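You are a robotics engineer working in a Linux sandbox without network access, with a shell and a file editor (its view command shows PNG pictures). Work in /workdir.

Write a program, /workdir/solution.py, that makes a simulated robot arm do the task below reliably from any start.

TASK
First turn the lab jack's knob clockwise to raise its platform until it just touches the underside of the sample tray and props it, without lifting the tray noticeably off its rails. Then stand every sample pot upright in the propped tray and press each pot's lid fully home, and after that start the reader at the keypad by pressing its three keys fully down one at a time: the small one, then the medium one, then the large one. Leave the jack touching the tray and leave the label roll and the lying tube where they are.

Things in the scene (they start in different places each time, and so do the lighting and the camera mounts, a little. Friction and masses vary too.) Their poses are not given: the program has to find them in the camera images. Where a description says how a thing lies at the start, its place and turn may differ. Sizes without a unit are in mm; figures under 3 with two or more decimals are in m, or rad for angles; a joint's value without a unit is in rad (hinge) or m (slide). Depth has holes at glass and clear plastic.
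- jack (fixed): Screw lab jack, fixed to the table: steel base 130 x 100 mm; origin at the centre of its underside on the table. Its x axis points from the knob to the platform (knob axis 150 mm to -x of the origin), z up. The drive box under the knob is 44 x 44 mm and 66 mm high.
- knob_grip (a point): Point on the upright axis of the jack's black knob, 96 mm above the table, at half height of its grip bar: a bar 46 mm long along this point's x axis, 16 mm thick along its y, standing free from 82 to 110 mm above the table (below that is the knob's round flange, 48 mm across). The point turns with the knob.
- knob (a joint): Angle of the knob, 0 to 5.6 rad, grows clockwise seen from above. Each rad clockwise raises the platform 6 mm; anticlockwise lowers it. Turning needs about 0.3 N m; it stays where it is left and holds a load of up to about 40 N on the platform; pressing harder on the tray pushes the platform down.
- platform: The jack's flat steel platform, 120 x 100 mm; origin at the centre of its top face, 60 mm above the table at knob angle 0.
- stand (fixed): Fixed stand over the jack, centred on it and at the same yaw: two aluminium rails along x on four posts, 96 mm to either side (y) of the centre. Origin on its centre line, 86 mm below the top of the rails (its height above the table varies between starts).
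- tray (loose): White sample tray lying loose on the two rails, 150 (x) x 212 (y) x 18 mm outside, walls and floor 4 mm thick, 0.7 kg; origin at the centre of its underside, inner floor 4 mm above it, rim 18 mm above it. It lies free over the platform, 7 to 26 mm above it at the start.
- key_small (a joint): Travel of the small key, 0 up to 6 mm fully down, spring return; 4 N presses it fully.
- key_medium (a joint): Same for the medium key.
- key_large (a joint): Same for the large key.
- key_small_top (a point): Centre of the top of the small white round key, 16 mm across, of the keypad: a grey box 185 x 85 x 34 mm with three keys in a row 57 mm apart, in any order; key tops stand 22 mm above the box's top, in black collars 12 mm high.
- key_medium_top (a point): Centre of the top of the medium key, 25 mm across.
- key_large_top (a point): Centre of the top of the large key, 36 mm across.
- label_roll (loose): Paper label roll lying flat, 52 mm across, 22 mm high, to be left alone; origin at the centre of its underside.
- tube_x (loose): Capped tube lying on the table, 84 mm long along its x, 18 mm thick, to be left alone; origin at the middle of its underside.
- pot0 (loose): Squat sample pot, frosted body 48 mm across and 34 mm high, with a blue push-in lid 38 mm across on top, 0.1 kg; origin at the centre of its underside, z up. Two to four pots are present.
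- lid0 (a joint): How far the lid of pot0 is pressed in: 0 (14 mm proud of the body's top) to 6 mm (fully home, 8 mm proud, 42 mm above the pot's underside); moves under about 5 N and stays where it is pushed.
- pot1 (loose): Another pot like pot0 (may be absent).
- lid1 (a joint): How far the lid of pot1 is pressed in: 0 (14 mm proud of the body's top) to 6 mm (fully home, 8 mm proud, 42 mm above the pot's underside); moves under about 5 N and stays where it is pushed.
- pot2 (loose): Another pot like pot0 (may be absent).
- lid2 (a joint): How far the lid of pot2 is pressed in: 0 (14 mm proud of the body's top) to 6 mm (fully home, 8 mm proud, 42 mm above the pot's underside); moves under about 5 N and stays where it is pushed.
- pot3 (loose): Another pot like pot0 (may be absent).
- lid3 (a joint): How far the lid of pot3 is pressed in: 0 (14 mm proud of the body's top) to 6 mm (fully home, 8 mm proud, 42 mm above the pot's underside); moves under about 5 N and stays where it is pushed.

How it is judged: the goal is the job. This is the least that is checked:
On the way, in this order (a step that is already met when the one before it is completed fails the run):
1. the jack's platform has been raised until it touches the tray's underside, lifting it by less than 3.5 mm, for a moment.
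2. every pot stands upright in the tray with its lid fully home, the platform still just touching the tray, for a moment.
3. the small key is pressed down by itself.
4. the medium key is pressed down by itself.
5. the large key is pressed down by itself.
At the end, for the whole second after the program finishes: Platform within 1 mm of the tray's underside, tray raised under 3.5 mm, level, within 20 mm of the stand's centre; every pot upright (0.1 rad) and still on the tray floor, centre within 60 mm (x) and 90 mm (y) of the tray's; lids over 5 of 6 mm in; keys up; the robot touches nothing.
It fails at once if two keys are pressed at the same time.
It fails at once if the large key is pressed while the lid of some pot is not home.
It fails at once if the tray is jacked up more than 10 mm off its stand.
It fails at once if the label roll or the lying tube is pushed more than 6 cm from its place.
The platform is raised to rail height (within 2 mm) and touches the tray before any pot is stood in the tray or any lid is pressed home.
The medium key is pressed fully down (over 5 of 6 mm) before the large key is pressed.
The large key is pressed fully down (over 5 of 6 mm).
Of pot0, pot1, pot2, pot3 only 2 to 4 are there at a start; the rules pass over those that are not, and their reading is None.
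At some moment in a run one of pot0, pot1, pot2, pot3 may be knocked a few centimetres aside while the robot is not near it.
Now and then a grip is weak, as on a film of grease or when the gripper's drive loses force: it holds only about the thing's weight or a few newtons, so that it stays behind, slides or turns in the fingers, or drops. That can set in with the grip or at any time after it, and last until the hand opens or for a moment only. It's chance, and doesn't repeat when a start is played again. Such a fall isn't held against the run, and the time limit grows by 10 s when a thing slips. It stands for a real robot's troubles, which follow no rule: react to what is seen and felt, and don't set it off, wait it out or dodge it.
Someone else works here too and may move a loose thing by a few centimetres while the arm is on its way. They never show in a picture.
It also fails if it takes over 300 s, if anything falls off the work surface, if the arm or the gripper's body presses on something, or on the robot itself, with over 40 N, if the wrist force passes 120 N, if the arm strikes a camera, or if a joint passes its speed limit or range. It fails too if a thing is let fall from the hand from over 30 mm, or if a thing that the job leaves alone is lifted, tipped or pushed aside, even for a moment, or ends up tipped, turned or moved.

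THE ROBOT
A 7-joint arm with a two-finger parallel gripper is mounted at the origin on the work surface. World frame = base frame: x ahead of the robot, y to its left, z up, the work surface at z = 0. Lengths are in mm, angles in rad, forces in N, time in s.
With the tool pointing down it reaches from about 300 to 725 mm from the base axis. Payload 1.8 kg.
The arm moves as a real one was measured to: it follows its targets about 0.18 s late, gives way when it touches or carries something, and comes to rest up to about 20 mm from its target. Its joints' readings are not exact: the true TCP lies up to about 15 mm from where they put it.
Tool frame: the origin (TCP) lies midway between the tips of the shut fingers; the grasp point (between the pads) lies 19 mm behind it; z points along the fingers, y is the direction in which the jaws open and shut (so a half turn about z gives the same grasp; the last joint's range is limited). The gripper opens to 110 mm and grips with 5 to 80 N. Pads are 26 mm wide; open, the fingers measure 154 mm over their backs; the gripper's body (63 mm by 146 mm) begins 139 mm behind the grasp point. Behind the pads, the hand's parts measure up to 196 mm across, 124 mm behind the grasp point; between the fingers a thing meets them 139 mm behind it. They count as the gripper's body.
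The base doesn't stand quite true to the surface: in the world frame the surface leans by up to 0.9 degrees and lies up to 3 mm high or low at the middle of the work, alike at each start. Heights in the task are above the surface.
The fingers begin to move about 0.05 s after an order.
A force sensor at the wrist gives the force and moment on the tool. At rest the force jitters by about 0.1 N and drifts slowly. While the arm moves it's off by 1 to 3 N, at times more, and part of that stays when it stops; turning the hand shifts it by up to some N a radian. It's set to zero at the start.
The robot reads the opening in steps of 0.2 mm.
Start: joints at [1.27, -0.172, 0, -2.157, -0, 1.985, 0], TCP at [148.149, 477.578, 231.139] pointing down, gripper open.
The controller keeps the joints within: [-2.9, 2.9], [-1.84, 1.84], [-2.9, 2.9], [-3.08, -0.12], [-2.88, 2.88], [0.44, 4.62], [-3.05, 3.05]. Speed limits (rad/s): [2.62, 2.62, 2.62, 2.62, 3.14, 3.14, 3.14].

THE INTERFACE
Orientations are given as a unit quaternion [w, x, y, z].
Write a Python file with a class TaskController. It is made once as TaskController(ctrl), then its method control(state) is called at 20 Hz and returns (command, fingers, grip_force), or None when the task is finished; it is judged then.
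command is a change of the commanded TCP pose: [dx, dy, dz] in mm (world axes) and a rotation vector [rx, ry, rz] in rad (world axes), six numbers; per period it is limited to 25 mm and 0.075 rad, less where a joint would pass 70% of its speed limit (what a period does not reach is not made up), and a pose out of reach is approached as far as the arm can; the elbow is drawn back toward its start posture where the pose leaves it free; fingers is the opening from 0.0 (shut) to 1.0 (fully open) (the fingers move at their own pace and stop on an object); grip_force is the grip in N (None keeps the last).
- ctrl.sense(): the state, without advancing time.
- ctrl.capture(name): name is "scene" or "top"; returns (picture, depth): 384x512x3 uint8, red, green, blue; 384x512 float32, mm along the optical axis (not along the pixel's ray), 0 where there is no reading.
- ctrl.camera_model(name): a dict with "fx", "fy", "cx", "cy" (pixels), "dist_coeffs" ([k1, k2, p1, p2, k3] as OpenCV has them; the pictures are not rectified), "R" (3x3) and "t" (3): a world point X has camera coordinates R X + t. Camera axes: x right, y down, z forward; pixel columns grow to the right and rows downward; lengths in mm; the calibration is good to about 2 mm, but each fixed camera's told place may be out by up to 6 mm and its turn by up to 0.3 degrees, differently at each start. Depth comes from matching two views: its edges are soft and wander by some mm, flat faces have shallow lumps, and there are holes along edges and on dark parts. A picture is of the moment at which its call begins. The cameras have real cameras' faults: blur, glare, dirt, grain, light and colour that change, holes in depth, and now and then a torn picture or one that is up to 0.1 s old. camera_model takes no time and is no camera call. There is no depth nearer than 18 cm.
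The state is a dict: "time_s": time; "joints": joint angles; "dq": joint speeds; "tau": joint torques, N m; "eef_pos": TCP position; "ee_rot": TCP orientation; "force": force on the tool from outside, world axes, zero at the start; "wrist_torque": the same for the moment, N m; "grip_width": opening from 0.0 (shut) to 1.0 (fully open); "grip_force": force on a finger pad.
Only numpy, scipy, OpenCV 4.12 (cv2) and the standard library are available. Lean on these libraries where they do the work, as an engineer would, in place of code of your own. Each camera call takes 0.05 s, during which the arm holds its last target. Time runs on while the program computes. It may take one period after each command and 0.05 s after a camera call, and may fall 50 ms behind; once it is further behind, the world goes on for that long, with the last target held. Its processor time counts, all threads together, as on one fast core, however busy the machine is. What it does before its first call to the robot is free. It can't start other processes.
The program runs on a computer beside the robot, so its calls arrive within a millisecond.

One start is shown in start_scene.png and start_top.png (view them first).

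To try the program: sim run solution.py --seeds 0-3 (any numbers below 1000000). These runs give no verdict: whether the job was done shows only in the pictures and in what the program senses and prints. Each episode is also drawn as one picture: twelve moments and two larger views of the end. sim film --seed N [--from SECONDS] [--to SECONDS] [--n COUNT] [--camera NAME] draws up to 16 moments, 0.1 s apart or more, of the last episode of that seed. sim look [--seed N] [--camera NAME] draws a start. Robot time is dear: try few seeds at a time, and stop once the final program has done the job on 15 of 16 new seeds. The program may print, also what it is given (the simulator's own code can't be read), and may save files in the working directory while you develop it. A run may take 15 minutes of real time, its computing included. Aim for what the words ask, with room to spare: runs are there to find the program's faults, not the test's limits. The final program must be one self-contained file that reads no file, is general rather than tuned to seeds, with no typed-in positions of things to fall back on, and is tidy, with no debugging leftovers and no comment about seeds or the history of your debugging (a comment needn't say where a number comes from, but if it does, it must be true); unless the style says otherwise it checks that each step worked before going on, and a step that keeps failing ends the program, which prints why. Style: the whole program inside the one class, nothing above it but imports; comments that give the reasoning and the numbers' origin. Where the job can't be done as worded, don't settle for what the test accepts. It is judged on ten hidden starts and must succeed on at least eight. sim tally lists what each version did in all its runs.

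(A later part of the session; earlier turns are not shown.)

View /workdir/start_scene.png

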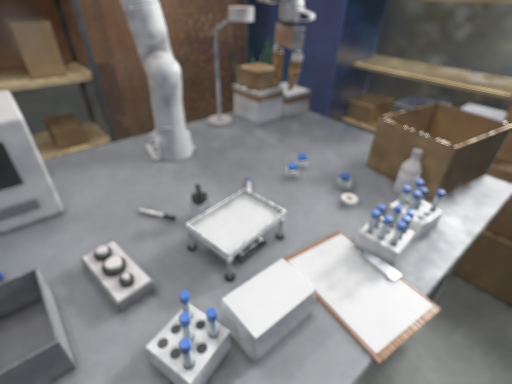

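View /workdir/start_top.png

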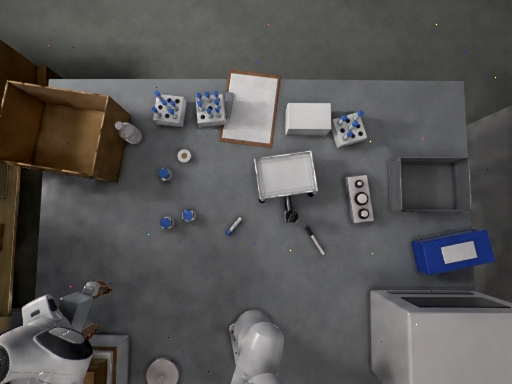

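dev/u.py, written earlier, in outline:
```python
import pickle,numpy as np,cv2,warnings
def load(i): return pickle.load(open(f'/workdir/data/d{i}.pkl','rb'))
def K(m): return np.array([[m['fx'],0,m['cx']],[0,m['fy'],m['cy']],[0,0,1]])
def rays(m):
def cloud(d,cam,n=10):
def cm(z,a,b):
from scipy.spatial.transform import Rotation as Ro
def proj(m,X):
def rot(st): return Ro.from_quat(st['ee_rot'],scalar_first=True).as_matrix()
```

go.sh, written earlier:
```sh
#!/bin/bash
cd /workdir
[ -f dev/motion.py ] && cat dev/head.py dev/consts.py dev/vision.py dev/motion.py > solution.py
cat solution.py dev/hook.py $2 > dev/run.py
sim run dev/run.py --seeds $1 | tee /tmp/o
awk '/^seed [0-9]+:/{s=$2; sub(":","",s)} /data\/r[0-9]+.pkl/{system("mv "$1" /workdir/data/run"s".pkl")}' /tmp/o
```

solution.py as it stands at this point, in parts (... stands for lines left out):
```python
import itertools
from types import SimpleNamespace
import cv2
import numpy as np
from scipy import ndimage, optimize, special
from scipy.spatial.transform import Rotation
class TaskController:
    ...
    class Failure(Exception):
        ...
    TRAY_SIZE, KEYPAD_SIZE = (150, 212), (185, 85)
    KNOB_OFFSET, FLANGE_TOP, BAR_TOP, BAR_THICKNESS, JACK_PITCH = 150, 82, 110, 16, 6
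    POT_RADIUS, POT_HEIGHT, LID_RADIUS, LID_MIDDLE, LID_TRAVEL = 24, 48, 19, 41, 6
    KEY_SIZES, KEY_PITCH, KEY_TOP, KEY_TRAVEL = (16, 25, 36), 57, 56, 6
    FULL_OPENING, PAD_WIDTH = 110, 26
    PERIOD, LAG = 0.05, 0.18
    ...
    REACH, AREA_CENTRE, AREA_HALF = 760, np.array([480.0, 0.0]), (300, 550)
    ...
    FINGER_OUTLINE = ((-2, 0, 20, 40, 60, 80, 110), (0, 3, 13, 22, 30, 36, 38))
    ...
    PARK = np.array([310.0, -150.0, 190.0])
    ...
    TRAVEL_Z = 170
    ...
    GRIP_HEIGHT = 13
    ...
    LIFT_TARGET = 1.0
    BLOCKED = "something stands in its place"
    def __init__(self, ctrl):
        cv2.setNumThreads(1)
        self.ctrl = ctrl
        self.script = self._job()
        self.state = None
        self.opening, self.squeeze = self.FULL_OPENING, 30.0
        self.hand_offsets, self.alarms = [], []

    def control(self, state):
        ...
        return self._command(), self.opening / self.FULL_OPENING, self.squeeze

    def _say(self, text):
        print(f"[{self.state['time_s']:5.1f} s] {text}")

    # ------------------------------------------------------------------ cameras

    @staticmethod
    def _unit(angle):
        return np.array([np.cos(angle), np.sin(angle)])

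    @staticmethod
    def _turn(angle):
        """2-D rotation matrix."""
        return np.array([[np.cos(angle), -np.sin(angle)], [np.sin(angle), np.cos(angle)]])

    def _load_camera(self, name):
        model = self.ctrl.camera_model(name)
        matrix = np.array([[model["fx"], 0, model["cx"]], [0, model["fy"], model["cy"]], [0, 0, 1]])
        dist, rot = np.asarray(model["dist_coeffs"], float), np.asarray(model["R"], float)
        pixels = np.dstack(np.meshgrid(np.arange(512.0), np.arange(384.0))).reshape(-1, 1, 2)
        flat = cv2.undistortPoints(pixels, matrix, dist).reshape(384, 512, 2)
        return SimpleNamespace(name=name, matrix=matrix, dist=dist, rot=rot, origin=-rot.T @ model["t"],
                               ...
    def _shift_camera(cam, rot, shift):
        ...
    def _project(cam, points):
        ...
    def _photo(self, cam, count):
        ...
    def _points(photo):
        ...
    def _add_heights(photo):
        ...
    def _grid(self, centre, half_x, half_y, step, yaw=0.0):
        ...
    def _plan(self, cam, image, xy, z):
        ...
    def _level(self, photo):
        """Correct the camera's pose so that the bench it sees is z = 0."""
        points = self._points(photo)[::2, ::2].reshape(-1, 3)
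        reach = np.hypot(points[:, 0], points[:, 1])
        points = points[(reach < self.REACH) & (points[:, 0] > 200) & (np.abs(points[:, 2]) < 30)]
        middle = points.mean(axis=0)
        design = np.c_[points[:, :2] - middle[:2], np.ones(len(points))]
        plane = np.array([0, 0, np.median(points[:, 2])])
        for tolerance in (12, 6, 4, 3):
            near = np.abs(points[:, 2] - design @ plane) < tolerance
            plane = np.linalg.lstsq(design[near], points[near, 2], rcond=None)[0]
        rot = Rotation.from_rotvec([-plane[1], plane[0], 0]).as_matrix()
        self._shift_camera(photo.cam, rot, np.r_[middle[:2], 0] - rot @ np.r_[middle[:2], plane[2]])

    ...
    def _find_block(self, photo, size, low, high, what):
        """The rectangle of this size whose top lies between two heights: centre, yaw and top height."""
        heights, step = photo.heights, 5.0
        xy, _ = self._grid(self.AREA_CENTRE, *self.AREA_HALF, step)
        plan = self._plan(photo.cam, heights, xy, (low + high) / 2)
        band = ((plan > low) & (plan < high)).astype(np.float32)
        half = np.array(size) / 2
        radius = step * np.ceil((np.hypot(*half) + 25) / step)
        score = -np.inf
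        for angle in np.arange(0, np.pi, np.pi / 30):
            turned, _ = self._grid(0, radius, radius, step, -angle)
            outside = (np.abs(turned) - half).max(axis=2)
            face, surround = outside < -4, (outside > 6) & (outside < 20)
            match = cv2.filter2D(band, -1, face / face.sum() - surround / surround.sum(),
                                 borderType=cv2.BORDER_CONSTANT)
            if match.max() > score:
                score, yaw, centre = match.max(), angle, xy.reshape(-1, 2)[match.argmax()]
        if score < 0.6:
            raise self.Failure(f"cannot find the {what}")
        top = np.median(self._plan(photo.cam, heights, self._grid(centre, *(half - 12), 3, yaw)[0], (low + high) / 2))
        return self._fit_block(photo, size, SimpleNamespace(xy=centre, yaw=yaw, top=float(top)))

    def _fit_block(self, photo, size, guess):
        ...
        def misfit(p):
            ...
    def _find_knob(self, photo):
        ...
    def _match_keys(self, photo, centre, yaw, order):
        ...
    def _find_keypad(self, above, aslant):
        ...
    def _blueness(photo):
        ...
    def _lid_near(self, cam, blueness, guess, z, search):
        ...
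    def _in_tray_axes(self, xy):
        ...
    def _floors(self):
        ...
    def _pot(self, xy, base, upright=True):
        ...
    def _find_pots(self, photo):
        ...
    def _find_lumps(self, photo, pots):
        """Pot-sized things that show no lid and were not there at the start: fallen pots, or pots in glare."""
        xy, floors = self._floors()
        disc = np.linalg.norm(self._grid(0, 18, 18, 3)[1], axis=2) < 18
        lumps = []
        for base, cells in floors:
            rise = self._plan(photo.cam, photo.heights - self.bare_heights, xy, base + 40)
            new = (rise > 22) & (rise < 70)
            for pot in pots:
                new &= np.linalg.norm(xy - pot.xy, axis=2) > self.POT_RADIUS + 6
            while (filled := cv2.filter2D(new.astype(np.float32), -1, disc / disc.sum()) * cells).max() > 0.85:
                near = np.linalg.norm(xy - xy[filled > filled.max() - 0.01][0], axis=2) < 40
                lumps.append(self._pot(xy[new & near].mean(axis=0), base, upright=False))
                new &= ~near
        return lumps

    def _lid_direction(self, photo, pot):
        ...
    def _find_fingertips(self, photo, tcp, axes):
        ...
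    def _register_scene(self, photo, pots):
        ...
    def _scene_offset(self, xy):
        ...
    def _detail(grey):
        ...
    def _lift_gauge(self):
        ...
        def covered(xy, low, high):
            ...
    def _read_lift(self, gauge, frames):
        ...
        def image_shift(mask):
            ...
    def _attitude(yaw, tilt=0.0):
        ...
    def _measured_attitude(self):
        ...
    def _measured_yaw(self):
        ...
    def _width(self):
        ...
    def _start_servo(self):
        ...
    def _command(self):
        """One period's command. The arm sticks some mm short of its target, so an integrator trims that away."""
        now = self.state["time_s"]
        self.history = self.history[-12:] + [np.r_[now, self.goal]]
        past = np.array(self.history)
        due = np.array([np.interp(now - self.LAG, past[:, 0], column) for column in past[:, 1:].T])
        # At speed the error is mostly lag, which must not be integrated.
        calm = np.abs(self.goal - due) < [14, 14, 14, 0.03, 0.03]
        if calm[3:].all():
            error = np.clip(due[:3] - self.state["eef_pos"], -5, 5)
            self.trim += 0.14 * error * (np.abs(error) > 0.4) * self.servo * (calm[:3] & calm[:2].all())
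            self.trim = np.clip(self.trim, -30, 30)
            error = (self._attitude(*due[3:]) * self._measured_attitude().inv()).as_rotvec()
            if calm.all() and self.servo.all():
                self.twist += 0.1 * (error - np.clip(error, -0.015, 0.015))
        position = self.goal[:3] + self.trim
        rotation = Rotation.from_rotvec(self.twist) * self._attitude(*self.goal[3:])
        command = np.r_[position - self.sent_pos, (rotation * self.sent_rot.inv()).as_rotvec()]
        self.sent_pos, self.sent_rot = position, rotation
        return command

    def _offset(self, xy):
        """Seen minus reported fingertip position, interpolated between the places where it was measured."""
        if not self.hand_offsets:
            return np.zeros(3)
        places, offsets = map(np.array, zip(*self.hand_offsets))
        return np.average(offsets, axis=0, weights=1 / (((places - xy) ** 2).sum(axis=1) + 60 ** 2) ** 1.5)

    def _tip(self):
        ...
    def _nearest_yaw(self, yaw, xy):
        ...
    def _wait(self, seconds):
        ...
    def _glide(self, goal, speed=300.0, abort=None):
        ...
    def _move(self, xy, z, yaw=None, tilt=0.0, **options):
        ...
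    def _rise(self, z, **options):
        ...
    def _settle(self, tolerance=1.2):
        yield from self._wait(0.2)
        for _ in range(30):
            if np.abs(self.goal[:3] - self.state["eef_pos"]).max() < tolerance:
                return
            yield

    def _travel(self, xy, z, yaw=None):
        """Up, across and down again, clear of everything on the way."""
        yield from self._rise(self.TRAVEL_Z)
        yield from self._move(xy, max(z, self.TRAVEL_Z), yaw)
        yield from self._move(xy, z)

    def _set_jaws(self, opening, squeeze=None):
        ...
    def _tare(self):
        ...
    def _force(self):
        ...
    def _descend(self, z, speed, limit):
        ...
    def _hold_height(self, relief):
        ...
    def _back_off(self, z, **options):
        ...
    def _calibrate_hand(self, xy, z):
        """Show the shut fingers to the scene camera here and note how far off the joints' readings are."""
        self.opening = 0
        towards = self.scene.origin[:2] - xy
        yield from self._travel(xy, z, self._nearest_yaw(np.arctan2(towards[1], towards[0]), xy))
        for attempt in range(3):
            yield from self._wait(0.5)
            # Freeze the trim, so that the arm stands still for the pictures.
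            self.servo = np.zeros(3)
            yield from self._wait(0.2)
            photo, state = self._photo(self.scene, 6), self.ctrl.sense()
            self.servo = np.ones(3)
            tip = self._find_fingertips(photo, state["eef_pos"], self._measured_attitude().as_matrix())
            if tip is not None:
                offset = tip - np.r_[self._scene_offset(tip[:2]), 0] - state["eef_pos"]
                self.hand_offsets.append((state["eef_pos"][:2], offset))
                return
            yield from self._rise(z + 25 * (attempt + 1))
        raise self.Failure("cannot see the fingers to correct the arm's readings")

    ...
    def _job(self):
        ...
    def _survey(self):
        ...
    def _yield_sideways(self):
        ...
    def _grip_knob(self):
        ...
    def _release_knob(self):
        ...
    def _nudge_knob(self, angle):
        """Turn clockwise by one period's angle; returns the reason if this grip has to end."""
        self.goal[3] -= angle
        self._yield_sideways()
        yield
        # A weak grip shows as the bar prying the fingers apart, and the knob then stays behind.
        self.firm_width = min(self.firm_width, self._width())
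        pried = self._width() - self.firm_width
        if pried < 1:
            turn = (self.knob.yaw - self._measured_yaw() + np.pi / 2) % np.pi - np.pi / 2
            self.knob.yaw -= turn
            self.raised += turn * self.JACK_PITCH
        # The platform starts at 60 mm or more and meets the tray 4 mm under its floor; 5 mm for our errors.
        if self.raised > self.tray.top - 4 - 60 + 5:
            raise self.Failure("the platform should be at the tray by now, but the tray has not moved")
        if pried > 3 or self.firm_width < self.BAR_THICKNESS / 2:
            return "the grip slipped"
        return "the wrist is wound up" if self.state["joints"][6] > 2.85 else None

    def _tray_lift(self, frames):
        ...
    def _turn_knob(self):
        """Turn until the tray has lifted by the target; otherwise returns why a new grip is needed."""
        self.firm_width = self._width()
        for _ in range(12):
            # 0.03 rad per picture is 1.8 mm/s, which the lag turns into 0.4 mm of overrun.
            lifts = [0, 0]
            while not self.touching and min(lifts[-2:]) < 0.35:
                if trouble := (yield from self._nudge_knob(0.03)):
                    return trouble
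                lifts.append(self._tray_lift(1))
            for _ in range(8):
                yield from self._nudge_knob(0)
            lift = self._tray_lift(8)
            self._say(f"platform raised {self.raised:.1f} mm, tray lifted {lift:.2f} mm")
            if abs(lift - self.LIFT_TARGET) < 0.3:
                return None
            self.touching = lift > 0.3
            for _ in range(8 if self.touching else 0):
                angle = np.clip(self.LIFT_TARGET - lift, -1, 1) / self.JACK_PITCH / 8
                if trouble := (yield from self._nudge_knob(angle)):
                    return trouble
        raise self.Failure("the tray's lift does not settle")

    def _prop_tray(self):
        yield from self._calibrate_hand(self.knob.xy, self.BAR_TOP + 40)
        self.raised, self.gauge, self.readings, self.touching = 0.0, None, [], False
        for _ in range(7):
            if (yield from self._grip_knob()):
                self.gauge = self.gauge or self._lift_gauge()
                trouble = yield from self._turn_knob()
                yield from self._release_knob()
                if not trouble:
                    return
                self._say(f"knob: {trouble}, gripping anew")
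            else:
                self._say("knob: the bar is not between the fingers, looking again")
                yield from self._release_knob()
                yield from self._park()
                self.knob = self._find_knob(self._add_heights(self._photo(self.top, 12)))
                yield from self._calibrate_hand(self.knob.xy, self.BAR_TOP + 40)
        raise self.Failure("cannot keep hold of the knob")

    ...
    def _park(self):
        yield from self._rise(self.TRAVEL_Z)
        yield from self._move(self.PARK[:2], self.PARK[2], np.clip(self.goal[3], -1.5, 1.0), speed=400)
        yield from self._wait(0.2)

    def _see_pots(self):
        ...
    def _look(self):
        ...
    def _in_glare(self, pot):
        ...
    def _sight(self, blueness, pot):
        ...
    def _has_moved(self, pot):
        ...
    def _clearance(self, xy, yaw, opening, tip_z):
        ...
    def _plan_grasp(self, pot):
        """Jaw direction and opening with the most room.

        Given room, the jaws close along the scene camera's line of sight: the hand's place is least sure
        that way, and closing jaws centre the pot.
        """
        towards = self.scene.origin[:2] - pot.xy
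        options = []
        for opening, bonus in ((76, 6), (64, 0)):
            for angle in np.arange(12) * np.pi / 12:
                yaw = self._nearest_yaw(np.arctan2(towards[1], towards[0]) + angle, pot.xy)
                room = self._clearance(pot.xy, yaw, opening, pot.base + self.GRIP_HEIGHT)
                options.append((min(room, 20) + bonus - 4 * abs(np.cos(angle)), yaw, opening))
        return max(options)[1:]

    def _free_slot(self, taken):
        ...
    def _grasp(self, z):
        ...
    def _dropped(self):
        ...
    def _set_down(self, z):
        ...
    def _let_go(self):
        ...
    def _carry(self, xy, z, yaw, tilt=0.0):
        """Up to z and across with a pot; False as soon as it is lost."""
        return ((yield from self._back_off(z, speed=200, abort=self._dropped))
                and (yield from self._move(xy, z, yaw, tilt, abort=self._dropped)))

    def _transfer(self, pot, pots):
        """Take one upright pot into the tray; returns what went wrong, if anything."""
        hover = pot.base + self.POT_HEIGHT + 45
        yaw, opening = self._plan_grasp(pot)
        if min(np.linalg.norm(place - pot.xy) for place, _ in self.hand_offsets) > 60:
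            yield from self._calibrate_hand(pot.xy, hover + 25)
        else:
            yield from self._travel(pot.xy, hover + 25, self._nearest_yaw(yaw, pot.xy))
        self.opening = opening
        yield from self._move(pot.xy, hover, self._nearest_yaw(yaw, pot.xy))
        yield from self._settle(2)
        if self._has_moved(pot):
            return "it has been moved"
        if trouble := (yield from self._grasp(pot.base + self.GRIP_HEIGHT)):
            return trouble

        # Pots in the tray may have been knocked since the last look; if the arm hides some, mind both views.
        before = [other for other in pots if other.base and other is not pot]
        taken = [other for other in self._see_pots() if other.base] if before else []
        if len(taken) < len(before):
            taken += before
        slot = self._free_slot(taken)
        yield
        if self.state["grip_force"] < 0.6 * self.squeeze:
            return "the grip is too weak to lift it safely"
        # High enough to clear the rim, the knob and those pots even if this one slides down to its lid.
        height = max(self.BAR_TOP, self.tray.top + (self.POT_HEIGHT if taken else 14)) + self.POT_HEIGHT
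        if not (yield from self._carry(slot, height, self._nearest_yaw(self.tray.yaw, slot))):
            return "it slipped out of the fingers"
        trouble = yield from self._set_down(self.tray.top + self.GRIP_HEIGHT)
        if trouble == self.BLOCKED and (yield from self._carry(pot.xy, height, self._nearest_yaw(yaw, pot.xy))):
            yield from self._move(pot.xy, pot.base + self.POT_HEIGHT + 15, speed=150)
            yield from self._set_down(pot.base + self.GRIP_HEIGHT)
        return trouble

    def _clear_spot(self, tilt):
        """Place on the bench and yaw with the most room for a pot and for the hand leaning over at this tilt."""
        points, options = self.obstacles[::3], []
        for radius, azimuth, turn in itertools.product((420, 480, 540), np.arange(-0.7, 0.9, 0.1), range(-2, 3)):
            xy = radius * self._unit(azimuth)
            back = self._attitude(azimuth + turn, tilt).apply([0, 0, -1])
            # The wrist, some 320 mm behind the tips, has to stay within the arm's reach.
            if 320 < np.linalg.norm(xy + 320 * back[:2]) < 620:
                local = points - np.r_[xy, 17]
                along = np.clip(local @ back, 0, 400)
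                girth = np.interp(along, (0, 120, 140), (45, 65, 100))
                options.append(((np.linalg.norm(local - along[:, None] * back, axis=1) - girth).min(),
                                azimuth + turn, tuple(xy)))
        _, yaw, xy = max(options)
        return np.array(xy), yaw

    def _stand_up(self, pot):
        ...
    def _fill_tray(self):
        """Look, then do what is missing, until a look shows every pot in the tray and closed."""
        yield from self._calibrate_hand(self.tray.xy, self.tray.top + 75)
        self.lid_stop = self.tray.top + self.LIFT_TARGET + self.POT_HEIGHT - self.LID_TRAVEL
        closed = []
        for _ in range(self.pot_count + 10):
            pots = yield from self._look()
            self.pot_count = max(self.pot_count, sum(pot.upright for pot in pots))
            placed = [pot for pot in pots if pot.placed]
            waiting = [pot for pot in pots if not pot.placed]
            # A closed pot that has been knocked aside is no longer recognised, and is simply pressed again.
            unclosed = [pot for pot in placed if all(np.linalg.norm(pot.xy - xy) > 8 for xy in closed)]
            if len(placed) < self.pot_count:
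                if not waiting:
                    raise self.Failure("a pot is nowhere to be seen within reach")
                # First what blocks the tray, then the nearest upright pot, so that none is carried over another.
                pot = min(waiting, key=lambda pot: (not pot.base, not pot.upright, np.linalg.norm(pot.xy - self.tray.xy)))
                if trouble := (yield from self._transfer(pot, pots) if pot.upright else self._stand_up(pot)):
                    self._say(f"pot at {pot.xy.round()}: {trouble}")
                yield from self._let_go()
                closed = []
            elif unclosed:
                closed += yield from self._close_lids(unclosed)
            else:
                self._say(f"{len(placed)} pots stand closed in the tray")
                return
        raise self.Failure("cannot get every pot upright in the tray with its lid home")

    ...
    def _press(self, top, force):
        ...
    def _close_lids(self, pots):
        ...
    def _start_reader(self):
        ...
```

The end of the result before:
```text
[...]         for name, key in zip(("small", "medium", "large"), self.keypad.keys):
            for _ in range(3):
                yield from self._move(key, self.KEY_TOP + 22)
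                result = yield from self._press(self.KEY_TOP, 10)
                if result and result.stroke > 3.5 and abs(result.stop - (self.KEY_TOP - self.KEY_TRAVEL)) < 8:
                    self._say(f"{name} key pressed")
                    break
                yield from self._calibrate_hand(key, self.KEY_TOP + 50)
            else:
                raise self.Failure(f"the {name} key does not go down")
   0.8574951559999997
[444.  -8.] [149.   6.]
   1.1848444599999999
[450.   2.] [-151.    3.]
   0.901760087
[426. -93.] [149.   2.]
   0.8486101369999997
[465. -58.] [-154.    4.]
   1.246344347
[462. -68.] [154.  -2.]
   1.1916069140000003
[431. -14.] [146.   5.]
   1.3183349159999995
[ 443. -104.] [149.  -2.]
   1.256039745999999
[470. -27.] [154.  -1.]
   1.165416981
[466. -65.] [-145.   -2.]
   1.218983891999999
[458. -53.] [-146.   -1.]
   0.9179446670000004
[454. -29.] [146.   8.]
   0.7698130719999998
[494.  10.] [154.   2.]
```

```bash
cd /workdir; python3 - <<'E'
s=open('solution.py').read()
def rep(a,b):
    global s
    assert s.count(a)==1,(a,s.count(a)); s=s.replace(a,b)
rep('''                lumps.append(self._pot(xy[new & near].mean(axis=0), base, upright=False))
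''','''                centre = xy[new & near].mean(axis=0)
                # Even a poor match counts here, as a lying pot's lid would be 17 mm off its middle.
                score = self._lid_near(photo.cam, self._blueness(photo), centre, base + self.POT_HEIGHT - 3, 5)[1]
                lumps.append(self._pot(centre, base, upright=score > 0.75))
''')
rep('"""Pot-sized things that show no lid and were not there at the start: fallen pots, or pots in glare."""','"""Other pot-sized things that were not there at the start: fallen pots, or pots in glare."""')
rep('''                pot = min(waiting, key=lambda pot: (not pot.base, not pot.upright, np.linalg.norm(pot.xy - self.tray.xy)))''','''                pot = min(waiting, key=lambda p: (not p.base, not p.upright, np.linalg.norm(p.xy - self.tray.xy)))''')
rep("        heights, step = photo.heights, 5.0\n","        step = 5.0\n")
rep("plan = self._plan(photo.cam, heights, xy, (low + high) / 2)","plan = self._plan(photo.cam, photo.heights, xy, (low + high) / 2)")
rep("        top = np.median(self._plan(photo.cam, heights, self._grid(centre, *(half - 12), 3, yaw)[0], (low + high) / 2))","        inner, _ = self._grid(centre, *(half - 12), 3, yaw)\n        top = np.median(self._plan(photo.cam, photo.heights, inner, (low + high) / 2))")
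rep('''    @staticmethod
    def _shift_camera(cam, rot, shift):
        """Re-express a camera in the frame X' = rot X + shift."""
        cam.origin = rot @ cam.origin + shift
        cam.rot = cam.rot @ rot.T

''','')
rep('''        self._shift_camera(photo.cam, rot, np.r_[middle[:2], 0] - rot @ np.r_[middle[:2], plane[2]])
''','''        photo.cam.origin = rot @ (photo.cam.origin - np.r_[middle[:2], plane[2]]) + np.r_[middle[:2], 0]
        photo.cam.rot = photo.cam.rot @ rot.T
''')
open('solution.py','w').write(s)
E
cat >> dev/hook.py <<'E'
    def _look(s):
        p=yield from super()._look()
        s._say('pots %s'%[(bool(q.upright),bool(q.placed),(s._in_tray_axes(q.xy) if q.base else q.xy).round().tolist()) for q in p]); return p
    def _press(s,top,f):
        r=yield from super()._press(top,f); print('   press',f,r and (round(r.stroke,1),round(r.stop-top,1))); return r
E
cat > dev/fault.py <<'E'
_B2=TaskController
class TaskController(_B2):
    weak=0; drop=0; n=0
    def control(s,st):
        r=super().control(st)
        if r is None: return r
        c,f,g=r
        if s.weak==0 and getattr(s,'raised',0)>4: s.weak=1; print('WEAK')
        if s.weak==1:
            g=5
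            if f>0: s.weak=2
        w=st['grip_width']*110
        if s.n<2 and s.drop==0 and f==0 and 40<w<50 and st['grip_force']>20 and st['eef_pos'][2]>140 and st['eef_pos'][1]<(190 if s.n==0 else s.tray.xy[1]+112):
            s.drop=5; s.n+=1; print('DROP',st['time_s'],st['eef_pos'].round())
        if s.drop>0: s.drop-=1; f=.6
        return c,f,g
E
dev/go.sh 17-19 dev/fault.py | grep -v -E "drawn|pkl|felt-seen \[.*F|key pressed"
```

```text
seed 17: ran (188.06 s, 1.21 s of it while the program computed)
  peaks (forces smoothed over 0.04 s; joint_speed as a share of its limit): {'wrist_N': 15.64, 'joint_speed': 0.53}; upsets: ['pot2 knocked at 46.9 s']
  printed:
    [  0.0 s] tray at [ 630. -102.], floor 82 mm high; 4 pots; keys in the order (36, 25, 16)
    WEAK
       KNOB axis felt-seen [-3.9  4. ] r 3.9 seen in tray [-149.4    2.9]
    [ 14.9 s] knob: the grip slipped, gripping anew
    [ 31.3 s] platform raised 18.8 mm, tray lifted 1.06 mm
       KNOB axis felt-seen [-4.  4.] r -7.3 seen in tray [-149.4    2.9]
    [ 36.9 s] pots [(True, False, [450.0, 250.0]), (True, False, [452.0, 329.0]), (True, False, [560.0, 215.0]), (True, False, [617.0, 338.0])]
       pick yaw 0.63 tip [560.2 214.8  12.4] w 44.8
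    DROP 47.125 [580. 186. 155.]
    [ 47.6 s] pot at [560. 215.]: it slipped out of the fingers
    [ 49.9 s] pots [(True, False, [406.0, 256.0]), (True, False, [451.0, 329.0]), (True, False, [576.0, 179.0]), (True, False, [617.0, 338.0])]
       pick yaw 0.64 tip [576.4 178.7  12.7] w 45.0
    DROP 58.0 [636.   1. 161.]
    [ 63.0 s] pot at [576. 179.]: it slipped out of the fingers
    [ 65.8 s] pots [(True, False, [406.0, 256.0]), (True, False, [451.0, 329.0]), (True, False, [617.0, 338.0]), (True, True, [20.0, 78.0])]
       pick yaw -1.1 tip [406.  256.   11.6] w 44.0
    [ 84.5 s] pots [(True, False, [451.0, 329.0]), (True, False, [617.0, 338.0]), (True, True, [-43.0, -46.0]), (True, True, [20.0, 78.0])]
       pick yaw 0.5 tip [617.  339.1  12.8] w 44.8
    [105.2 s] pots [(True, False, [451.0, 329.0]), (True, True, [-43.0, -46.0]), (True, True, [-28.0, 40.0]), (True, True, [20.0, 78.0])]
       pick yaw -1.71 tip [450.6 329.1  12.5] w 44.8
    [125.8 s] pots [(True, True, [-43.0, -46.0]), (True, True, [-28.0, 40.0]), (True, True, [22.0, -45.0]), (True, True, [20.0, 78.0])]
       press 15 (np.float64(6.1), np.float64(-4.9))
       press 15 (np.float64(6.8), np.float64(-4.1))
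       press 15 (np.float64(6.4), np.float64(-4.2))
       press 15 (np.float64(4.4), np.float64(-3.1))
    [158.6 s] pots [(True, True, [-43.0, -45.0]), (True, True, [-28.0, 39.0]), (True, True, [23.0, -45.0]), (True, True, [21.0, 78.0])]
    [158.6 s] 4 pots stand closed in the tray
       press 10 (np.float64(5.8), np.float64(-8.5))
       press 10 (np.float64(6.0), np.float64(-7.5))
       press 10 (np.float64(5.5), np.float64(-6.6))
    [186.0 s] pots [(True, True, [-43.0, -45.0]), (True, True, [-29.0, 39.0]), (True, True, [23.0, -45.0]), (True, True, [21.0, 78.0])]
    [186.0 s] done
seed 18: ran (189.57 s, 1.32 s of it while the program computed)
  peaks (forces smoothed over 0.04 s; joint_speed as a share of its limit): {'wrist_N': 14.02, 'joint_speed': 0.69}; upsets: ['pot1 knocked at 8.6 s', 'pot0 was moved 35 mm at 35.1 s']
  printed:
    [  0.0 s] tray at [602.  34.], floor 84 mm high; 3 pots; keys in the order (25, 16, 36)
    WEAK
       KNOB axis felt-seen [-3.6 -6. ] r 3.9 seen in tray [149.1  -3. ]
    [ 15.1 s] knob: the grip slipped, gripping anew
    [ 27.0 s] platform raised 16.9 mm, tray lifted 0.98 mm
       KNOB axis felt-seen [-3.3 -6.2] r 6.1 seen in tray [149.1  -3. ]
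    [ 32.6 s] pots [(True, False, [426.0, 272.0]), (True, False, [535.0, 323.0]), (True, False, [589.0, 273.0])]
    [ 38.6 s] pot at [589. 273.]: it has been moved
    [ 42.3 s] pots [(True, False, [426.0, 272.0]), (True, False, [535.0, 322.0]), (True, False, [620.0, 289.0])]
       pick yaw 0.8 tip [621.5 289.6  12.5] w 44.8
    DROP 52.2 [619. 179. 158.]
    [ 52.6 s] pot at [620. 289.]: it slipped out of the fingers
    [ 54.8 s] pots [(True, False, [426.0, 272.0]), (True, False, [535.0, 322.0]), (False, False, [610.0, 203.0])]
       pick yaw 0.59 tip [535.2 321.9  12.2] w 44.8
    DROP 66.1083 [563. 143. 163.]
    [ 66.6 s] pot at [535. 322.]: it slipped out of the fingers
    [ 68.6 s] pots [(True, False, [426.0, 272.0]), (False, False, [611.0, 203.0]), (False, False, [27.0, -31.0])]
       pick yaw -1.0 tip [576.3  76.5 103.4] w 44.8
    [ 89.1 s] pots [(True, False, [298.0, 293.0]), (True, False, [427.0, 272.0]), (False, False, [612.0, 204.0])]
       pick yaw -1.38 tip [427.  307.1  11.7] w 0.5
    [ 98.3 s] pot at [427. 272.]: the fingers closed to 0 mm
    [101.6 s] pots [(True, False, [298.0, 293.0]), (True, False, [429.0, 270.0]), (False, False, [611.0, 203.0])]
       pick yaw 0.98 tip [429.3 306.9  12.3] w 0.5
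    [109.8 s] pot at [429. 270.]: the fingers closed to 0 mm
    [113.1 s] pots [(True, False, [298.0, 293.0]), (True, False, [413.0, 271.0]), (False, False, [610.0, 203.0])]
       pick yaw 1.51 tip [413.1 307.6  11.6] w 0.5
    [121.0 s] pot at [413. 271.]: the fingers closed to 0 mm
    [124.2 s] pots [(True, False, [298.0, 293.0]), (True, False, [410.0, 270.0]), (False, False, [611.0, 203.0])]
       pick yaw 1.78 tip [410.  306.3  11.6] w 0.5
    [132.0 s] pot at [410. 270.]: the fingers closed to 0 mm
    [135.3 s] pots [(True, False, [298.0, 293.0]), (True, False, [413.0, 268.0]), (False, False, [610.0, 203.0])]
       pick yaw 1.51 tip [413.2 304.5  11.3] w 0.5
    [143.2 s] pot at [413. 268.]: the fingers closed to 0 mm
    [146.4 s] pots [(True, False, [298.0, 293.0]), (True, False, [411.0, 267.0]), (False, False, [611.0, 203.0])]
       pick yaw 1.52 tip [411.  303.6  11.3] w 0.5
    [154.3 s] pot at [411. 267.]: the fingers closed to 0 mm
    [157.5 s] pots [(True, False, [298.0, 293.0]), (True, False, [409.0, 266.0]), (False, False, [610.0, 203.0])]
       pick yaw 1.52 tip [409.2 302.4  11.3] w 0.5
    [165.4 s] pot at [409. 266.]: the fingers closed to 0 mm
    [168.6 s] pots [(True, False, [297.0, 293.0]), (True, False, [407.0, 263.0]), (False, False, [610.0, 203.0])]
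       pick yaw 1.52 tip [407.1 299.4  11.3] w 0.5
    [176.5 s] pot at [407. 263.]: the fingers closed to 0 mm
    [179.8 s] pots [(True, False, [298.0, 293.0]), (True, False, [403.0, 262.0]), (False, False, [611.0, 203.0])]
       pick yaw 1.53 tip [403.  298.4  11.3] w 0.5
    [187.6 s] pot at [403. 262.]: the fingers closed to 0 mm
    [188.3 s] giving up: cannot get every pot upright in the tray with its lid home
seed 19: ran (191.61 s, 1.46 s of it while the program computed)
  peaks (forces smoothed over 0.04 s; joint_speed as a share of its limit): {'wrist_N': 15.34, 'joint_speed': 0.71}; upsets: ['pot1 knocked at 13.6 s']
  printed:
    [  0.0 s] tray at [683.  61.], floor 87 mm high; 2 pots; keys in the order (36, 16, 25)
    WEAK
       KNOB axis felt-seen [-1.5  0.2] r -1.8 seen in tray [149.1   3. ]
    [ 15.4 s] knob: the grip slipped, gripping anew
    [ 30.3 s] platform raised 21.8 mm, tray lifted 0.97 mm
       KNOB axis felt-seen [-1.5 -0. ] r -1.1 seen in tray [149.1   3. ]
    [ 36.2 s] pots [(True, False, [364.0, 329.0]), (True, False, [528.0, 283.0])]
       pick yaw -1.99 tip [527.8 283.2  12.4] w 44.8
    DROP 46.7667 [569. 186. 156.]
    [ 47.2 s] pot at [528. 283.]: it slipped out of the fingers
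    [ 49.6 s] pots [(True, False, [364.0, 328.0]), (False, False, [532.0, 166.0])]
       pick yaw -1.37 tip [364.2 328.   11.7] w 45.0
    DROP 59.475 [493. 172. 161.]
    [ 59.9 s] pot at [364. 328.]: it slipped out of the fingers
    [ 62.2 s] pots [(False, False, [538.0, 146.0]), (False, False, [549.0, 421.0])]
       pick yaw 1.41 tip [540.3 154.4  18.9] w 44.8
    [ 83.5 s] pots [(True, False, [290.0, 301.0]), (False, False, [550.0, 439.0])]
       pick yaw 2.63 tip [289.8 301.4  11.8] w 44.8
    [103.5 s] pots [(True, True, [26.0, 42.0]), (False, False, [550.0, 439.0])]
       pick yaw -0.06 tip [558.  439.4  18.5] w 43.8
    [124.2 s] pots [(True, False, [287.0, 312.0]), (True, True, [26.0, 42.0])]
       pick yaw 1.58 tip [287.1 311.8  11.5] w 44.0
    [144.9 s] pots [(True, True, [26.0, 42.0]), (True, True, [-37.0, -43.0])]
       press 15 (np.float64(7.3), np.float64(-6.0))
       press 15 (np.float64(6.1), np.float64(-4.4))
    [163.9 s] pots [(True, True, [26.0, 41.0]), (True, True, [-37.0, -43.0])]
    [163.9 s] 2 pots stand closed in the tray
       press 10 (np.float64(7.8), np.float64(-8.5))
       press 10 (np.float64(7.0), np.float64(-6.9))
       press 10 (np.float64(6.4), np.float64(-8.6))
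    [189.6 s] pots [(True, True, [25.0, 41.0]), (True, True, [-37.0, -44.0])]
    [189.6 s] done
3 run
```

```bash
cd /workdir; cat > dev/p2.py <<'E'
from u import *
import sys
d=pickle.load(open(f'data/run{sys.argv[1]}.pkl','rb')); a,b=map(float,sys.argv[2:4])
L=[l for l in d['L'] if a<l[0]['time_s']<b]
t=[l[0]['time_s'] for l in L]; g=lambda k:np.array([l[0][k] for l in L]); G=np.array([l[1] for l in L]); p=g('eef_pos')
re=[(Ro.from_matrix(rot(l[0]))*Ro.from_euler('ZYX',[l[1][3],l[1][4],np.pi]).inv()).as_rotvec() for l in L]
plot([('goal',t,G[:,:3]),('yaw tilt',t,G[:,3:]),('err',t,p-G[:,:3]),('roterr',t,re),('q1-4',t,g('joints')[:,:4]),('q5-7',t,g('joints')[:,4:]),('dq1-4',t,g('dq')[:,:4])],'pics/a.png',H=180)
E
python3 dev/p2.py 18 68 98
```

View /workdir/pics/a.png

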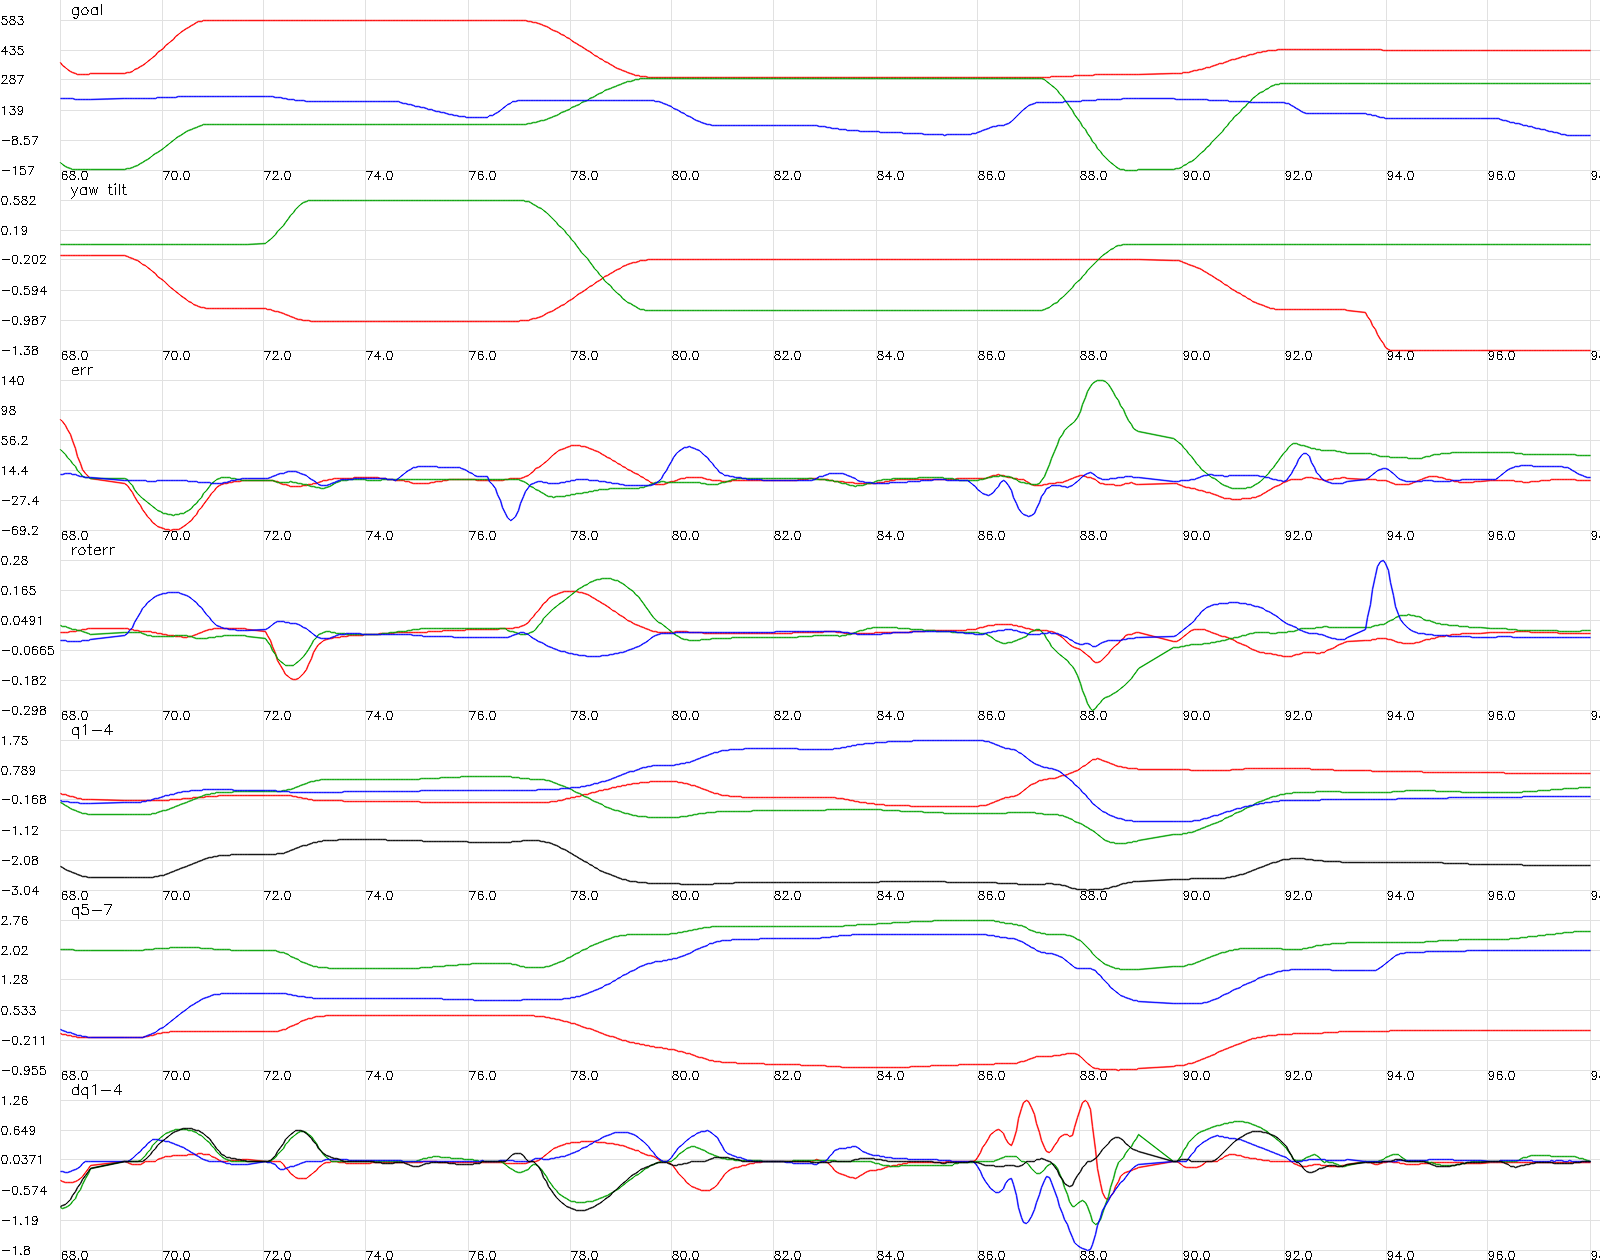

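```bash
cd /workdir; python3 - <<'E'
s=open('solution.py').read()
def rep(a,b):
    global s
    assert s.count(a)==1,(a,s.count(a)); s=s.replace(a,b)
rep('''            error = np.clip(due[:3] - self.state["eef_pos"], -5, 5)
            self.trim += 0.14 * error * (np.abs(error) > 0.4) * self.servo * (calm[:3] & calm[:2].all())
            self.trim = np.clip(self.trim, -30, 30)
''','''            error = np.clip(due[:3] - self.state["eef_pos"], -5, 5)
            self.trim += 0.14 * error * (np.abs(error) > 0.4) * self.servo * (calm[:3] & calm[:2].all())
            # Friction needs up to about 10 mm. More is command that the controller cut off at a joint's
            # speed limit, so it is booked as not sent.
            lost = (self.trim - np.clip(self.trim, -12, 12)) * self.servo
            self.trim, self.sent_pos = self.trim - lost, self.sent_pos - lost
''')
rep('''        yield from self._wait(0.2)
        for _ in range(30):
            if np.abs(self.goal[:3] - self.state["eef_pos"]).max() < tolerance:
                return
            yield
''','''        """Wait for the arm to reach its goal: 1.5 s for the last few mm, longer if it is far off."""
        yield from self._wait(0.2)
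        for period in range(160):
            error = np.abs(self.goal[:3] - self.state["eef_pos"]).max()
            if error < (tolerance if period < 30 else 4):
                return
            yield
        if error > 12:
            raise self.Failure(f"the arm cannot reach {self.goal[:3].round()}")
''')
rep('''        return np.average(offsets, axis=0, weights=1 / (((places - xy) ** 2).sum(axis=1) + 60 ** 2) ** 1.5)''',
'''        weights = 1 / (((places - xy) ** 2).sum(axis=1) + 60 ** 2) ** 1.5
        return np.average(offsets, axis=0, weights=weights) + self.felt_correction''')
rep("        self.hand_offsets, self.alarms = [], []\n","        self.hand_offsets, self.felt_correction, self.alarms = [], np.zeros(3), []\n")
rep('''            self.raised += turn * self.JACK_PITCH
''','''            self.raised += turn * self.JACK_PITCH
            self.arcs[-1].append(np.r_[self.state["eef_pos"][:2], self._unit(self.knob.yaw)])
''')
rep('''        self.firm_width = self._width()
        for''','''        self.firm_width = self._width()
        self.arcs.append([])
        for''')
rep('''    def _prop_tray(self):''','''    def _learn_from_knob(self):
        """Gripping the bar a little off its middle, the hand has circled the knob's axis and so felt it out.

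        Where that differs from the axis seen, most of the difference is an error between the two cameras,
        which holds for the whole bench; the rest is the knob's blurred outline.
        """
        arc = np.array(max(self.arcs, key=len))
        design = np.c_[np.tile(np.eye(2), (len(arc), 1)), arc[:, 2:].ravel()]
        axis = np.linalg.lstsq(design, arc[:, :2].ravel(), rcond=None)[0][:2]
        self.felt_correction[:2] = 0.7 * np.clip(self.knob.xy - axis - self._offset(axis)[:2], -8, 8)

    def _prop_tray(self):''')
rep("self.raised, self.gauge, self.readings, self.touching = 0.0, None, [], False","self.raised, self.gauge, self.touching = 0.0, None, False\n        self.readings, self.arcs = [], []")
rep('''                if not trouble:
                    return
''','''                if not trouble:
                    self._learn_from_knob()
                    return
''')
rep('''        yield from self._rise(self.TRAVEL_Z)
        yield from self._move(self.PARK''','''        yield from self._rise(self.TRAVEL_Z)
        if self.goal[4]:
            # Straighten the hand first: leaning, it would fold the arm up on the way.
            yield from self._glide(np.r_[self.goal[:4], 0])
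        yield from self._move(self.PARK''')
rep("(420, 480, 540), np.arange(-0.7, 0.9, 0.1), range(-2, 3))","(420, 480, 540, 600), np.arange(-7, 10) / 10, range(-2, 3))")
rep('''has to stay within the arm's reach.
            if 320 < np.linalg.norm(xy + 320 * back[:2]) < 620:''','''has to stay well inside the arm's range.
            if 400 < np.linalg.norm(xy + 320 * back[:2]) < 630:''')
rep("and (yield from self._move(xy, z, yaw, tilt, abort=self._dropped)))","and (yield from self._move(xy, z, yaw, tilt, speed=200, abort=self._dropped)))")
rep("((76, 6), (64, 0))","((84, 8), (74, 6), (64, 0))")
rep('''                options.append((min(room, 20) + bonus - 4 * abs(np.cos(angle)), yaw, opening))''','''                repeat = sum(np.cos(yaw - failed) ** 8 for failed in self.failed_yaws[-2:])
                options.append((min(room, 20) + bonus - 6 * abs(np.cos(angle)) - 8 * repeat, yaw, opening))''')
rep("that way, and closing jaws centre the pot.\n","that way, and closing jaws centre the pot. A direction that has just failed is avoided.\n")
rep('''        if trouble := (yield from self._grasp(pot.base + self.GRIP_HEIGHT)):
            return trouble
''','''        if trouble := (yield from self._grasp(pot.base + self.GRIP_HEIGHT)):
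            self.failed_yaws.append(yaw)
            return trouble
        self.failed_yaws = []
''')
rep("        self.hand_offsets, self.felt_correction, self.alarms = [], np.zeros(3), []\n","        self.hand_offsets, self.felt_correction = [], np.zeros(3)\n        self.alarms, self.failed_yaws = [], []\n")
open('solution.py','w').write(s)
E
awk 'length>120' solution.py; dev/go.sh 17-18 dev/fault.py | grep -v -E "drawn|pkl|felt-seen \[.*F|key pressed"
```

```text
seed 17: ran (260.92 s, 1.62 s of it while the program computed)
  peaks (forces smoothed over 0.04 s; joint_speed as a share of its limit): {'wrist_N': 15.46, 'joint_speed': 0.69}; upsets: ['pot2 knocked at 47.1 s']
  printed:
    [  0.0 s] tray at [ 630. -102.], floor 82 mm high; 4 pots; keys in the order (36, 25, 16)
    WEAK
       KNOB axis felt-seen [-3.6  4.1] r 3.6 seen in tray [-149.4    3. ]
    [ 15.1 s] knob: the grip slipped, gripping anew
    [ 31.6 s] platform raised 18.8 mm, tray lifted 1.03 mm
       KNOB axis felt-seen [-3.7  4.2] r -7.1 seen in tray [-149.4    3. ]
    [ 37.2 s] pots [(True, False, [449.0, 250.0]), (True, False, [451.0, 329.0]), (True, False, [560.0, 215.0]), (True, False, [617.0, 338.0])]
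       pick yaw 0.63 tip [560.1 214.6  11.9] w 44.8
    DROP 47.425 [578. 187. 155.]
    [ 47.9 s] pot at [560. 215.]: it slipped out of the fingers
    [ 50.3 s] pots [(True, False, [406.0, 256.0]), (True, False, [451.0, 329.0]), (True, False, [617.0, 338.0]), (False, False, [580.0, 231.0])]
       pick yaw -1.37 tip [406.1 256.1  11.3] w 44.8
    DROP 60.8833 [596.   6. 164.]
    [ 61.3 s] pot at [406. 256.]: it slipped out of the fingers
    [ 63.6 s] pots [(True, False, [451.0, 329.0]), (True, False, [617.0, 338.0]), (False, False, [579.0, 229.0]), (False, False, [-15.0, 67.0])]
       pick yaw -1.47 tip [618.3 -24.9 100.3] w 43.6
    [ 86.0 s] pots [(True, False, [262.0, 312.0]), (True, False, [451.0, 329.0]), (True, False, [617.0, 338.0]), (False, False, [580.0, 230.0])]
       pick yaw 0.5 tip [616.3 338.1  12. ] w 43.8
    [107.6 s] pots [(True, False, [262.0, 312.0]), (True, False, [451.0, 329.0]), (True, True, [32.0, 40.0]), (False, False, [580.0, 229.0])]
       pick yaw -1.71 tip [450.8 329.1  12. ] w 43.8
    [128.5 s] pots [(True, False, [262.0, 312.0]), (True, True, [-39.0, -43.0]), (True, True, [31.0, 40.0]), (False, False, [580.0, 230.0])]
       pick yaw -0.78 tip [261.7 312.   11.4] w 42.1
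    [149.7 s] pots [(True, True, [-39.0, -42.0]), (True, True, [-45.0, 41.0]), (True, True, [32.0, 40.0]), (False, False, [581.0, 231.0])]
       pick yaw 1.46 tip [580.2 222.6  18.6] w 43.8
    [174.9 s] pots [(True, False, [296.0, 371.0]), (True, True, [-39.0, -43.0]), (True, True, [-45.0, 41.0]), (True, True, [32.0, 40.0])]
       pick yaw -1.1 tip [296.  370.8  11.4] w 42.3
    [197.7 s] pots [(True, True, [-39.0, -43.0]), (True, True, [-45.0, 41.0]), (True, True, [15.0, -43.0]), (True, True, [32.0, 40.0])]
       press 15 (np.float64(7.6), np.float64(-6.1))
       press 15 (np.float64(7.1), np.float64(-5.6))
       press 15 (np.float64(6.0), np.float64(-5.5))
       press 15 (np.float64(8.2), np.float64(-4.7))
    [230.6 s] pots [(True, True, [-39.0, -42.0]), (True, True, [-44.0, 42.0]), (True, True, [16.0, -42.0]), (True, True, [32.0, 42.0])]
    [230.6 s] 4 pots stand closed in the tray
       press 10 (np.float64(8.1), np.float64(-11.1))
       press 10 (np.float64(6.9), np.float64(-9.7))
       press 10 (np.float64(6.6), np.float64(-8.7))
    [258.8 s] pots [(True, True, [-39.0, -42.0]), (True, True, [-44.0, 42.0]), (True, True, [16.0, -42.0]), (True, True, [32.0, 42.0])]
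    [258.8 s] done
seed 18: ran (218.45 s, 2.45 s of it while the program computed)
  peaks (forces smoothed over 0.04 s; joint_speed as a share of its limit): {'wrist_N': 32.71, 'joint_speed': 0.51}; upsets: ['pot1 knocked at 8.6 s', 'pot0 was moved 35 mm at 35.3 s']
  printed:
    [  0.0 s] tray at [602.  34.], floor 84 mm high; 3 pots; keys in the order (25, 16, 36)
    WEAK
       KNOB axis felt-seen [-4.1 -6.8] r 4.5 seen in tray [149.1  -3. ]
    [ 15.2 s] knob: the grip slipped, gripping anew
    [ 27.1 s] platform raised 17.1 mm, tray lifted 1.05 mm
       KNOB axis felt-seen [-3.8 -6.9] r 7.7 seen in tray [149.1  -3. ]
    [ 32.8 s] pots [(True, False, [426.0, 272.0]), (True, False, [535.0, 322.0]), (True, False, [589.0, 272.0])]
    [ 38.8 s] pot at [589. 272.]: it has been moved
    [ 42.5 s] pots [(True, False, [426.0, 272.0]), (True, False, [535.0, 322.0]), (True, False, [620.0, 290.0])]
       pick yaw 0.8 tip [621.4 290.6  12.2] w 44.8
    DROP 52.7417 [615. 184. 161.]
    [ 53.2 s] pot at [620. 290.]: it slipped out of the fingers
    [ 55.4 s] pots [(True, False, [426.0, 272.0]), (True, False, [535.0, 322.0]), (True, False, [602.0, 162.0])]
       pick yaw 0.64 tip [602.7 161.4  89.4] w 84.1
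    [ 62.5 s] pot at [602. 162.]: the fingers met something on the way down
    [ 65.7 s] pots [(True, False, [426.0, 272.0]), (True, False, [535.0, 322.0]), (False, False, [596.0, 161.0]), (False, False, [39.0, -101.0])]
       pick yaw 1.43 tip [585.5 142.8 111. ] w 0.5
    [ 74.8 s] pot at [586. 148.]: the fingers closed to 0 mm
    [ 78.5 s] pots [(True, False, [426.0, 272.0]), (True, False, [535.0, 322.0]), (False, False, [597.0, 160.0]), (False, False, [40.0, -102.0])]
       pick yaw 1.42 tip [586.1 142.4 110.9] w 0.5
    [ 87.1 s] pot at [585. 149.]: the fingers closed to 0 mm
    [ 90.8 s] pots [(True, False, [426.0, 272.0]), (True, False, [535.0, 322.0]), (True, False, [597.0, 160.0]), (False, False, [37.0, -103.0])]
       pick yaw 1.48 tip [585.1 143.5 111. ] w 0.5
    [ 98.5 s] pot at [586. 149.]: the fingers closed to 0 mm
    [102.2 s] pots [(True, False, [426.0, 272.0]), (True, False, [535.0, 322.0]), (False, False, [602.0, 162.0]), (False, False, [65.0, -104.0])]
       pick yaw 1.21 tip [588.  144.5 106.1] w 0.5
    [111.1 s] pot at [590. 151.]: the fingers closed to 0 mm
    [114.8 s] pots [(True, False, [426.0, 272.0]), (True, False, [535.0, 322.0]), (True, False, [599.0, 162.0]), (True, False, [58.0, -107.0])]
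       pick yaw 1.45 tip [586.8 153.1  96.2] w 0.5
    [120.8 s] pot at [587. 150.]: the fingers closed to 0 mm
    [130.0 s] pots [(True, False, [426.0, 272.0]), (True, False, [535.0, 322.0]), (True, False, [602.0, 160.0])]
       pick yaw -0.15 tip [602.  159.6  88.8] w 84.1
    [133.8 s] pot at [602. 160.]: the fingers met something on the way down
    [143.6 s] pots [(True, False, [426.0, 272.0]), (True, False, [535.0, 322.0]), (True, False, [602.0, 160.0])]
       pick yaw 0.64 tip [604.1 159.9  95.9] w 83.9
    [150.0 s] pot at [602. 160.]: the fingers met something on the way down
    [159.8 s] pots [(True, False, [426.0, 272.0]), (True, False, [535.0, 322.0]), (True, False, [602.0, 160.0])]
       pick yaw 1.43 tip [602.6 159.4  11.7] w 45.0
    DROP 166.8667 [609. 124. 156.]
    [167.3 s] pot at [602. 160.]: it slipped out of the fingers
    [176.1 s] pots [(True, False, [426.0, 272.0]), (True, False, [535.0, 322.0]), (False, False, [618.0, 172.0])]
       pick yaw -1.38 tip [426.2 272.2  12.1] w 44.8
    [199.3 s] pots [(True, False, [535.0, 322.0]), (True, True, [36.0, 44.0]), (False, False, [618.0, 172.0])]
       pick yaw 0.59 tip [534.9 321.9  11.9] w 44.8
    [217.1 s] giving up: cannot get every pot upright in the tray with its lid home
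2 run
```

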